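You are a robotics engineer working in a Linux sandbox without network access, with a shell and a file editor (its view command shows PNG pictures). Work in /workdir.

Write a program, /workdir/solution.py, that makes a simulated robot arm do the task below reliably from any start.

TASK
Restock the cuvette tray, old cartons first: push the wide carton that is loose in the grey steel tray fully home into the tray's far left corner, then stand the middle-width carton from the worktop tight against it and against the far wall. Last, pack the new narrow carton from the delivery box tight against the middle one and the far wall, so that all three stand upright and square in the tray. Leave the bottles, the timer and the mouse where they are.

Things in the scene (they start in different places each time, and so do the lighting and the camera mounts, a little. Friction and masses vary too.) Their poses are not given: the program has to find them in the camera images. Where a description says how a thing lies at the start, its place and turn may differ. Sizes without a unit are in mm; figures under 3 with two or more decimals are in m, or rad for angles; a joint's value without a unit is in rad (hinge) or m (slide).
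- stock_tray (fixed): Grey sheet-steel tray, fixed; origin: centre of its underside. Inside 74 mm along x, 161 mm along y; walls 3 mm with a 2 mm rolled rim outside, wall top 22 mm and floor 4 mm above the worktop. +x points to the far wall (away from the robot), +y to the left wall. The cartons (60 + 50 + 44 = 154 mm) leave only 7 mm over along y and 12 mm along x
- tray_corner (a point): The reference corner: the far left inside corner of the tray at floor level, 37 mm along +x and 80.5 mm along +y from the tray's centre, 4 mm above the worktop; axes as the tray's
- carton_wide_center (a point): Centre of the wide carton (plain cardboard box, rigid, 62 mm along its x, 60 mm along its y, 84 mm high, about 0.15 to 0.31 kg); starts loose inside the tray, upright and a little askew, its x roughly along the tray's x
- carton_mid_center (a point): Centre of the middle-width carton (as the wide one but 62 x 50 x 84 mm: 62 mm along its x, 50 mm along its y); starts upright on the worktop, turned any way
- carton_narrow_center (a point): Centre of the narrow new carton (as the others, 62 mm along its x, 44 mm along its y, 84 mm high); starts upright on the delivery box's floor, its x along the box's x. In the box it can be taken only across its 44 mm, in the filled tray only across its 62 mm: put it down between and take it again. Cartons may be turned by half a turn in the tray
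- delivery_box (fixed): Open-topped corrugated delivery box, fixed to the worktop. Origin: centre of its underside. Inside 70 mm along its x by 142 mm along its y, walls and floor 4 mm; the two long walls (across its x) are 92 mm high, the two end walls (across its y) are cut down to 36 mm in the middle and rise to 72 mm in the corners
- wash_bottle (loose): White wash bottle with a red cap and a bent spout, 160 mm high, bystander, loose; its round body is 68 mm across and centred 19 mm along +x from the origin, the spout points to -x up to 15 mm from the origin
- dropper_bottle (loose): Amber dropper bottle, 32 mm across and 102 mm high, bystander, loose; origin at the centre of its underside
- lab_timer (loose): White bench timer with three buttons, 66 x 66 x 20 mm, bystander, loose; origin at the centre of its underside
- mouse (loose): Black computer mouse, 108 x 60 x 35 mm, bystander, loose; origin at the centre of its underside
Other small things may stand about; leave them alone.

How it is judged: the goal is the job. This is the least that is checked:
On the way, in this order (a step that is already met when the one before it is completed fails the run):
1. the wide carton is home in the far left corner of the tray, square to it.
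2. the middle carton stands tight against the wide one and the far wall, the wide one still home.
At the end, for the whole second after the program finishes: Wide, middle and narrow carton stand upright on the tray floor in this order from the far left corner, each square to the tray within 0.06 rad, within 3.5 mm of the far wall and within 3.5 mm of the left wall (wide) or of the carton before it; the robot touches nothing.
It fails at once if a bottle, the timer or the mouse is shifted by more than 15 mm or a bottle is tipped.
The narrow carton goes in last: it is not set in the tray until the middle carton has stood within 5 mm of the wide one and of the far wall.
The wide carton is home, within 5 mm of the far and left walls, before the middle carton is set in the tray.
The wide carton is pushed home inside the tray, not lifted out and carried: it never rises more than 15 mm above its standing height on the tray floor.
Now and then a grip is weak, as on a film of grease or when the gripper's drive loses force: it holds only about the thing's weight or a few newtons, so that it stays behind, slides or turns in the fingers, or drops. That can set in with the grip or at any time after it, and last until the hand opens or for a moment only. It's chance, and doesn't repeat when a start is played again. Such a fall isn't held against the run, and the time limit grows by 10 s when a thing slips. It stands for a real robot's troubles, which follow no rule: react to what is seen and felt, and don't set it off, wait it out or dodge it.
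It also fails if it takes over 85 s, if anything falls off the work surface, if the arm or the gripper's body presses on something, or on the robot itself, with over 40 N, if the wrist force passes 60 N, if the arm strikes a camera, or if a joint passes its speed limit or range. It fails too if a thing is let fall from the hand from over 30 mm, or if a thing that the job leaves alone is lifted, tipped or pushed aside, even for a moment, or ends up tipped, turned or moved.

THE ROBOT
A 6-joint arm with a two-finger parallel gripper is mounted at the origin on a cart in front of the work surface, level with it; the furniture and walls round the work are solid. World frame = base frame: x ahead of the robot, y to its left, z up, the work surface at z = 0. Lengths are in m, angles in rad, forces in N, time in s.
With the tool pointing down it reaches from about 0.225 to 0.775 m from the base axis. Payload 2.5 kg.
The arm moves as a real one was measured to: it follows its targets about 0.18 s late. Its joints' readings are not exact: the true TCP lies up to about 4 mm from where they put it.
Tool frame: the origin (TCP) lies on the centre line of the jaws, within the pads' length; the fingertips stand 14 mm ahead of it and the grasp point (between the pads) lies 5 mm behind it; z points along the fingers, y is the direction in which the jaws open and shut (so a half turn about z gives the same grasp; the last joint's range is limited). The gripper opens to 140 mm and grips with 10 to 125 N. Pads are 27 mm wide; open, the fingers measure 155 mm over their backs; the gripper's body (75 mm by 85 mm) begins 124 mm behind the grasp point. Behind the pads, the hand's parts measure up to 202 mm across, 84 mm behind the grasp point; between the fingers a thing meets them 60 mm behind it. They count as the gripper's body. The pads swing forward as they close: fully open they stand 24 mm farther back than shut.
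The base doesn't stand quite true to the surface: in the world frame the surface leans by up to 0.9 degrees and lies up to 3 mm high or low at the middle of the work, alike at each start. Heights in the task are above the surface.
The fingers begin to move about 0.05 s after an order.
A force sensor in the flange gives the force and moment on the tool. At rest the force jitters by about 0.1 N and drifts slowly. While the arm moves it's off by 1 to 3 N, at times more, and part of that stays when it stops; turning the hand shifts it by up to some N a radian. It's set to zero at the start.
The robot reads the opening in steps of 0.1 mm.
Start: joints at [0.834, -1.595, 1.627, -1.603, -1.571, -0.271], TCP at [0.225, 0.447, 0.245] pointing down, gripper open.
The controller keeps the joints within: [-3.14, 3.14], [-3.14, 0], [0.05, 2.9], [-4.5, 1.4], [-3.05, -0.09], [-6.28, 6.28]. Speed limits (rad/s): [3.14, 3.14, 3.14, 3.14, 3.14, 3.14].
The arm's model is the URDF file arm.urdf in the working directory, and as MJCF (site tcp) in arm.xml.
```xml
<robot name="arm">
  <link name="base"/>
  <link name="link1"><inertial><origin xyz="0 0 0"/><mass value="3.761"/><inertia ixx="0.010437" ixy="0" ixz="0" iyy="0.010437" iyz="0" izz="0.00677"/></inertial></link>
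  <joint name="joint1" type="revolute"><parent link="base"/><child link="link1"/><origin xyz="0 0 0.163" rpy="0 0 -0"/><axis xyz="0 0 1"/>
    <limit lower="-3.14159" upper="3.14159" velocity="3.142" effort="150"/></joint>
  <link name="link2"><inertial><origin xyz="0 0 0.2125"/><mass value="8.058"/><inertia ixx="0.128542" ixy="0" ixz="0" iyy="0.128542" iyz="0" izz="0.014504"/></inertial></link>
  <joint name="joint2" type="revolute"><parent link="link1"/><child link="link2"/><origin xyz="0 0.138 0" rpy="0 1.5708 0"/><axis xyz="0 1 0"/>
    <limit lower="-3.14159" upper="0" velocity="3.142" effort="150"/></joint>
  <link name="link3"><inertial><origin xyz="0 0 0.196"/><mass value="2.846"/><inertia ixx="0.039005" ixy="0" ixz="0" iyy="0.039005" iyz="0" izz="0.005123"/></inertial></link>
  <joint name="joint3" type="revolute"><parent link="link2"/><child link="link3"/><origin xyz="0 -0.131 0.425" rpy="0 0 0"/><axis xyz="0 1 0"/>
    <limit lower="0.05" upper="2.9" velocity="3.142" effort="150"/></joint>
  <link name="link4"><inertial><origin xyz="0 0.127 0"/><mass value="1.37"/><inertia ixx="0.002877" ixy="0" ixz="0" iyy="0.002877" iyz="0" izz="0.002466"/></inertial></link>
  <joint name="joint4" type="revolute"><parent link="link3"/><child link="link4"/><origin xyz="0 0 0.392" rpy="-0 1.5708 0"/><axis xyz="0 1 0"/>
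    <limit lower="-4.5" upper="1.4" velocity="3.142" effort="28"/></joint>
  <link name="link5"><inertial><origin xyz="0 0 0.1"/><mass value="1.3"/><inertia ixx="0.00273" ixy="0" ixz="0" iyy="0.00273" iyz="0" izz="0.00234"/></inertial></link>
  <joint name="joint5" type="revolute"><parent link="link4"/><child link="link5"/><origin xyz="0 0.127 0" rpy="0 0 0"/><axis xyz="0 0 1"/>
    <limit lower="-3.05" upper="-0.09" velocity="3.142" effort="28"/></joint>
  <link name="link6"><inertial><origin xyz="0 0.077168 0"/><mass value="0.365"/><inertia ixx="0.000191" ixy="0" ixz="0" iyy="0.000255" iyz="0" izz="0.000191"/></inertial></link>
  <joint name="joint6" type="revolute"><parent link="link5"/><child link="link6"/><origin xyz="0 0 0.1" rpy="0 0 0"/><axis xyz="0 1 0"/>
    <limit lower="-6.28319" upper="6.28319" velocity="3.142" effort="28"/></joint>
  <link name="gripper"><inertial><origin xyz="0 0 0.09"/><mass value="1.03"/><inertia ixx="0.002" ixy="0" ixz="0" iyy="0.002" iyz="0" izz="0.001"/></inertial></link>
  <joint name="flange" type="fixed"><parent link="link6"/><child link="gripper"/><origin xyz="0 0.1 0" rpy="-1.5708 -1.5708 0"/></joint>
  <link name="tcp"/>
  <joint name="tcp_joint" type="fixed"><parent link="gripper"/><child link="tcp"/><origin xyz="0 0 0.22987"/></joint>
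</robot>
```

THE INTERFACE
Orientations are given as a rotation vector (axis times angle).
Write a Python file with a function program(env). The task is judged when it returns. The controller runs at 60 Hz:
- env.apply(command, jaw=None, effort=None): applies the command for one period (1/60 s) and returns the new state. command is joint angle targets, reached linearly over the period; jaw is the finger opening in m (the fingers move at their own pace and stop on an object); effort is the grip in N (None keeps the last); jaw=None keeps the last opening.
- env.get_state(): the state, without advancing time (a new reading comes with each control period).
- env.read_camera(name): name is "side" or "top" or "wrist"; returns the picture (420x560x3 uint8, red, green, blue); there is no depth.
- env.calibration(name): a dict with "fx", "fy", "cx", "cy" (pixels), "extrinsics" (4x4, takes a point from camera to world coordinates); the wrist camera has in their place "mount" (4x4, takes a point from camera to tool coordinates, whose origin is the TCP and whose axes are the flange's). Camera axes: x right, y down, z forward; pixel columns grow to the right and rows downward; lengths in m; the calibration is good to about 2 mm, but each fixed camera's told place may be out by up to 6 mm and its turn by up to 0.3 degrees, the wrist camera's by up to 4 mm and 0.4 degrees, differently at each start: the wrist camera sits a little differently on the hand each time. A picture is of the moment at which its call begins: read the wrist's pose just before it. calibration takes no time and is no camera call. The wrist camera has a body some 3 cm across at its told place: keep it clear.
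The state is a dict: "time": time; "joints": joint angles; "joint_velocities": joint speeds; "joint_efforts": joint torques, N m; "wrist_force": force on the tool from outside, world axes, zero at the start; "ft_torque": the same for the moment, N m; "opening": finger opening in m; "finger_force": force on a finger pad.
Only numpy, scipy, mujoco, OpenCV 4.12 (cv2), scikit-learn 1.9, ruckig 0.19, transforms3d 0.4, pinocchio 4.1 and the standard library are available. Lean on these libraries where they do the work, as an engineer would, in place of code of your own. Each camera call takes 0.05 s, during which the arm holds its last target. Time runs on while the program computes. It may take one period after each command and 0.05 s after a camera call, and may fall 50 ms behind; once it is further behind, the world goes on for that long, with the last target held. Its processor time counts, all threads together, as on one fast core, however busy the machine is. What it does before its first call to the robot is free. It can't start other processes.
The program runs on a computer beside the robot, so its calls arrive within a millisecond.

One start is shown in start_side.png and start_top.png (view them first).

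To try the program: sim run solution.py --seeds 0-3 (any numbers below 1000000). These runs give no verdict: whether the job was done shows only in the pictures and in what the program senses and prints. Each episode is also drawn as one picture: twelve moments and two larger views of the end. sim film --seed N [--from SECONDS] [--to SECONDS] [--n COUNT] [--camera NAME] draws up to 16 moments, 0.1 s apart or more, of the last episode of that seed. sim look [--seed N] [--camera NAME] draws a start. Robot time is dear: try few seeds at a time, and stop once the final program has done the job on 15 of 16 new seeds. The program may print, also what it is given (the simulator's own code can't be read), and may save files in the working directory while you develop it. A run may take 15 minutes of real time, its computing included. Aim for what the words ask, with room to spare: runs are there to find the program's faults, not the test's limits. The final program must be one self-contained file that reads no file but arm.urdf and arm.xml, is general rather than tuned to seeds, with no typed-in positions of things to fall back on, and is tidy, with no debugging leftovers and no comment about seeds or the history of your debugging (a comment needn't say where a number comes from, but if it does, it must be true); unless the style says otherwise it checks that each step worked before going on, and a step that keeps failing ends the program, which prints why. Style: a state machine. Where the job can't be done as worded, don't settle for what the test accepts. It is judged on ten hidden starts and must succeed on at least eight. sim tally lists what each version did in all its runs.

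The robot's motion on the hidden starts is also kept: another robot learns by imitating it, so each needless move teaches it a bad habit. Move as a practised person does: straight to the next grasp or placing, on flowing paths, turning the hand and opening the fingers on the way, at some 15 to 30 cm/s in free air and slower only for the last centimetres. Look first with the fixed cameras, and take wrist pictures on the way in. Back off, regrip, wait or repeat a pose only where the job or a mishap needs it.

View /workdir/start_side.png

View /workdir/start_top.png

```bash
cd /workdir; ls -la; cat arm.xml; sim --help; nproc; python -V
```

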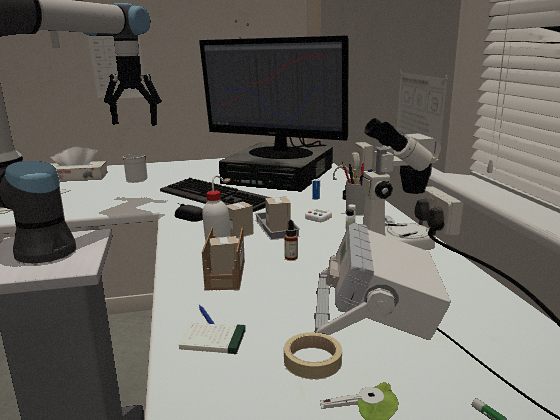

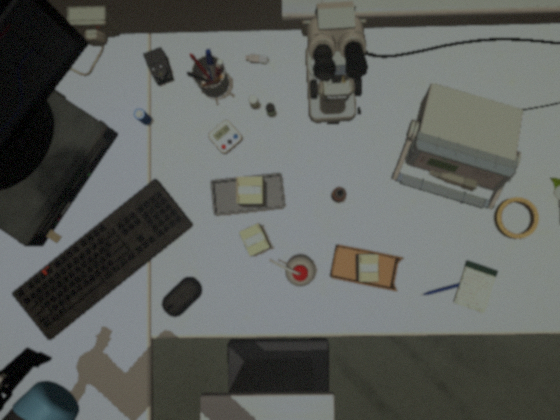

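```text
total 756
drwxr-xr-x  3 agent agent   4096 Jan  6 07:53 .
drwxr-xr-x 23 root  root    4096 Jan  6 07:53 ..
-rw-r--r--  1 agent agent   2854 Jan  1  1970 arm.urdf
-rw-r--r--  1 agent agent   1910 Jan  1  1970 arm.xml
drwxr-xr-x  2 agent agent   4096 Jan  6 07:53 pics
-rw-r--r--  1 agent agent 392927 Jan  1  1970 start_side.png
-rw-r--r--  1 agent agent 358827 Jan  1  1970 start_top.png
<mujoco model="arm">
  <compiler angle="radian" eulerseq="XYZ"/>
  <worldbody>
    <body name="link1" pos="0 0 0.163" euler="0 0 -0">
      <joint name="joint1" axis="0 0 1" range="-3.14159 3.14159" armature="2.92"/>
      <inertial pos="0 0 0" mass="3.761" fullinertia="0.010437 0.010437 0.00677 0 0 0"/>
      <body name="link2" pos="0 0.138 0" euler="0 1.5708 0">
        <joint name="joint2" axis="0 1 0" range="-3.14159 0" armature="2.93"/>
        <inertial pos="0 0 0.2125" mass="8.058" fullinertia="0.128542 0.128542 0.014504 0 0 0"/>
        <body name="link3" pos="0 -0.131 0.425" euler="0 0 0">
          <joint name="joint3" axis="0 1 0" range="0.05 2.9" armature="2.59"/>
          <inertial pos="0 0 0.196" mass="2.846" fullinertia="0.039005 0.039005 0.005123 0 0 0"/>
          <body name="link4" pos="0 0 0.392" euler="-0 1.5708 0">
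            <joint name="joint4" axis="0 1 0" range="-4.5 1.4" armature="0.304"/>
            <inertial pos="0 0.127 0" mass="1.37" fullinertia="0.002877 0.002877 0.002466 0 0 0"/>
            <body name="link5" pos="0 0.127 0" euler="0 0 0">
              <joint name="joint5" axis="0 0 1" range="-3.05 -0.09" armature="0.299"/>
              <inertial pos="0 0 0.1" mass="1.3" fullinertia="0.00273 0.00273 0.00234 0 0 0"/>
              <body name="link6" pos="0 0 0.1" euler="0 0 0">
                <joint name="joint6" axis="0 1 0" range="-6.28319 6.28319" armature="0.292"/>
                <inertial pos="0 0.077168 0" mass="0.365" fullinertia="0.000191 0.000255 0.000191 0 0 0"/>
                <body name="gripper" pos="0 0.1 0" euler="-1.5708 -1.5708 0">
                  <inertial pos="0 0 0.090" mass="1.03" diaginertia="0.002 0.002 0.001"/>
                  <site name="tcp" pos="0 0 0.22987"/>
                </body>
              </body>
            </body>
          </body>
        </body>
      </body>
    </body>
  </worldbody>
</mujoco>usage: sim [-h] {run,look,film,tally} ...

positional arguments:
  {run,look,film,tally}

options:
  -h, --help            show this help message and exit
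4
Python 3.13.15
```

```bash
cd /workdir; for c in run look film tally; do sim $c --help; done; ls pics; which sim; sim look --seed 1; sim look --seed 1 --camera wrist
```

```text
usage: sim run [-h] [--seeds SEEDS] [--film] program

positional arguments:
  program

options:
  -h, --help     show this help message and exit
  --seeds SEEDS
  --film
usage: sim look [-h] [--seed SEED] [--camera CAMERA]

options:
  -h, --help       show this help message and exit
  --seed SEED
  --camera CAMERA
usage: sim film [-h] [--seed SEED] [--from START] [--to STOP] [--n N]
                [--camera CAMERA]

options:
  -h, --help       show this help message and exit
  --seed SEED
  --from START
  --to STOP
  --n N
  --camera CAMERA
usage: sim tally [-h] [program]

positional arguments:
  program

options:
  -h, --help  show this help message and exit
/bin/sim
picture: /workdir/pics/look_1.png
picture: /workdir/pics/look_2.png
```

View /workdir/pics/look_1.png

View /workdir/pics/look_2.png

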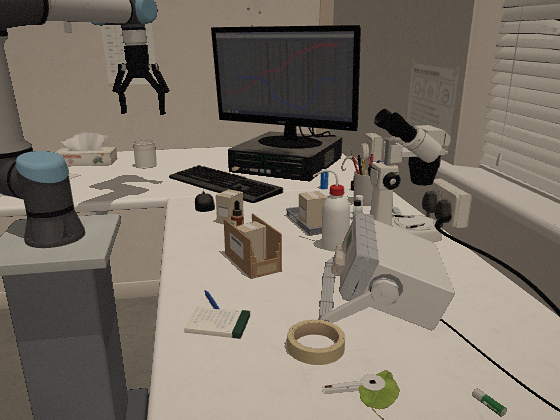

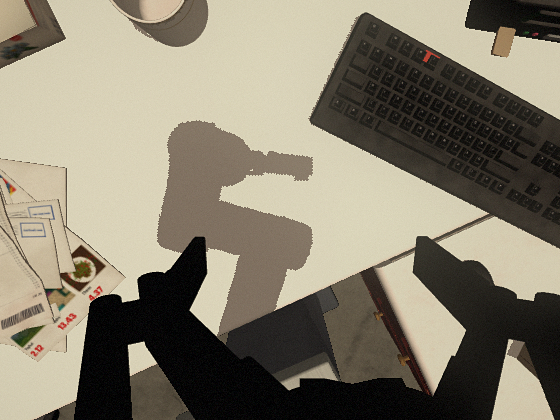

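```bash
cd /workdir; mkdir -p dev data; cat > dev/cap.py <<'E'
import numpy as np, pickle, os, time
def program(env):
    d={'state':env.get_state()}
    for n in ('top','side','wrist'):
        d[n]=env.read_camera(n); d['cal_'+n]=env.calibration(n)
    d['top2']=env.read_camera('top')
    k=0
    while os.path.exists(f'data/cap_{k}.pkl'): k+=1
    pickle.dump(d,open(f'data/cap_{k}.pkl','wb'))
    np.set_printoptions(precision=4,suppress=True)
    print(k, d['state']); 
    for n in ('top','side','wrist'): print(n,d['cal_'+n])
E
time sim run dev/cap.py --seeds 0-1; ls data pics
```

```text
seed 0: ran (1.5 s)
  peaks (forces smoothed over 0.04 s; joint_speed as a share of its limit): {'wrist_N': 0.02, 'joint_speed': 0.0}
  printed:
    1 {'time': 0.0, 'joints': array([ 0.8337, -1.5945,  1.6272, -1.6035, -1.5708, -0.2713]), 'joint_velocities': array([ 0.0013, -0.0007, -0.0031, -0.0008, -0.0021, -0.    ]), 'joint_efforts': array([ -0.382 , -22.2003, -23.7443,  -2.6706,  -0.0171,   0.0019]), 'wrist_force': array([0., 0., 0.]), 'ft_torque': array([-0.    , -0.0007,  0.0004]), 'finger_force': 0.0, 'opening': 0.13994399999999999}
    top {'fx': 568.0342371437465, 'fy': 568.0342371437465, 'cx': 286.77148193417776, 'cy': 209.06208364115633, 'extrinsics': array([[ 0.0027, -0.9989,  0.0477,  0.5147],
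           [-1.    , -0.0027, -0.0001, -0.0535],
           [ 0.0002, -0.0477, -0.9989,  1.3755],
           [ 0.    ,  0.    ,  0.    ,  1.    ]])}
    side {'fx': 495.0397887315017, 'fy': 495.0397887315017, 'cx': 265.4336464966308, 'cy': 217.50440610075952, 'extrinsics': array([[ 0.9842, -0.0894,  0.1531,  0.3596],
           [-0.1737, -0.3122,  0.934 , -1.3018],
           [-0.0357, -0.9458, -0.3228,  0.4876],
           [ 0.    ,  0.    ,  0.    ,  1.    ]])}
    wrist {'fx': 317.3973396244567, 'fy': 317.3973396244567, 'cx': 277.4410119861429, 'cy': 206.45486750921876, 'mount': array([[-0.0008, -0.9698, -0.244 ,  0.0819],
           [ 1.    , -0.0006, -0.0009, -0.0242],
           [ 0.0008, -0.244 ,  0.9698, -0.2086],
           [ 0.    ,  0.    ,  0.    ,  1.    ]])}
seed 1: ran (1.5 s)
  peaks (forces smoothed over 0.04 s; joint_speed as a share of its limit): {'wrist_N': 0.02, 'joint_speed': 0.0}
  printed:
    0 {'time': 0.0, 'joints': array([ 0.8337, -1.5945,  1.6272, -1.6035, -1.5708, -0.2713]), 'joint_velocities': array([-0.0006,  0.0006, -0.0027,  0.0002,  0.003 ,  0.0023]), 'joint_efforts': array([ -0.381 , -22.2065, -23.7419,  -2.6699,  -0.0119,   0.0044]), 'wrist_force': array([0., 0., 0.]), 'ft_torque': array([0.0075, 0.005 , 0.0028]), 'finger_force': 0.0, 'opening': 0.13994399999999999}
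    top {'fx': 568.0342371437465, 'fy': 568.0342371437465, 'cx': 286.77148193417776, 'cy': 209.06208364115633, 'extrinsics': array([[-0.0192, -0.9995,  0.0231,  0.5144],
           [-0.9998,  0.0191, -0.0053, -0.0642],
           [ 0.0048, -0.0232, -0.9997,  1.371 ],
           [ 0.    ,  0.    ,  0.    ,  1.    ]])}
    side {'fx': 495.0397887315017, 'fy': 495.0397887315017, 'cx': 265.4336464966308, 'cy': 217.50440610075952, 'extrinsics': array([[ 0.987 , -0.0788,  0.1402,  0.3775],
           [-0.159 , -0.3467,  0.9244, -1.2968],
           [-0.0243, -0.9347, -0.3547,  0.5106],
           [ 0.    ,  0.    ,  0.    ,  1.    ]])}
    wrist {'fx': 317.3973396244567, 'fy': 317.3973396244567, 'cx': 277.4410119861429, 'cy': 206.45486750921876, 'mount': array([[-0.0008, -0.9698, -0.244 ,  0.0819],
           [ 1.    , -0.0006, -0.0009, -0.0243],
           [ 0.0008, -0.244 ,  0.9698, -0.2086],
           [ 0.    ,  0.    ,  0.    ,  1.    ]])}
2 run
data:
cap_0.pkl
cap_1.pkl

pics:
look_1.png
look_2.png

real	0m4.753s
user	0m0.028s
sys	0m0.000s
```

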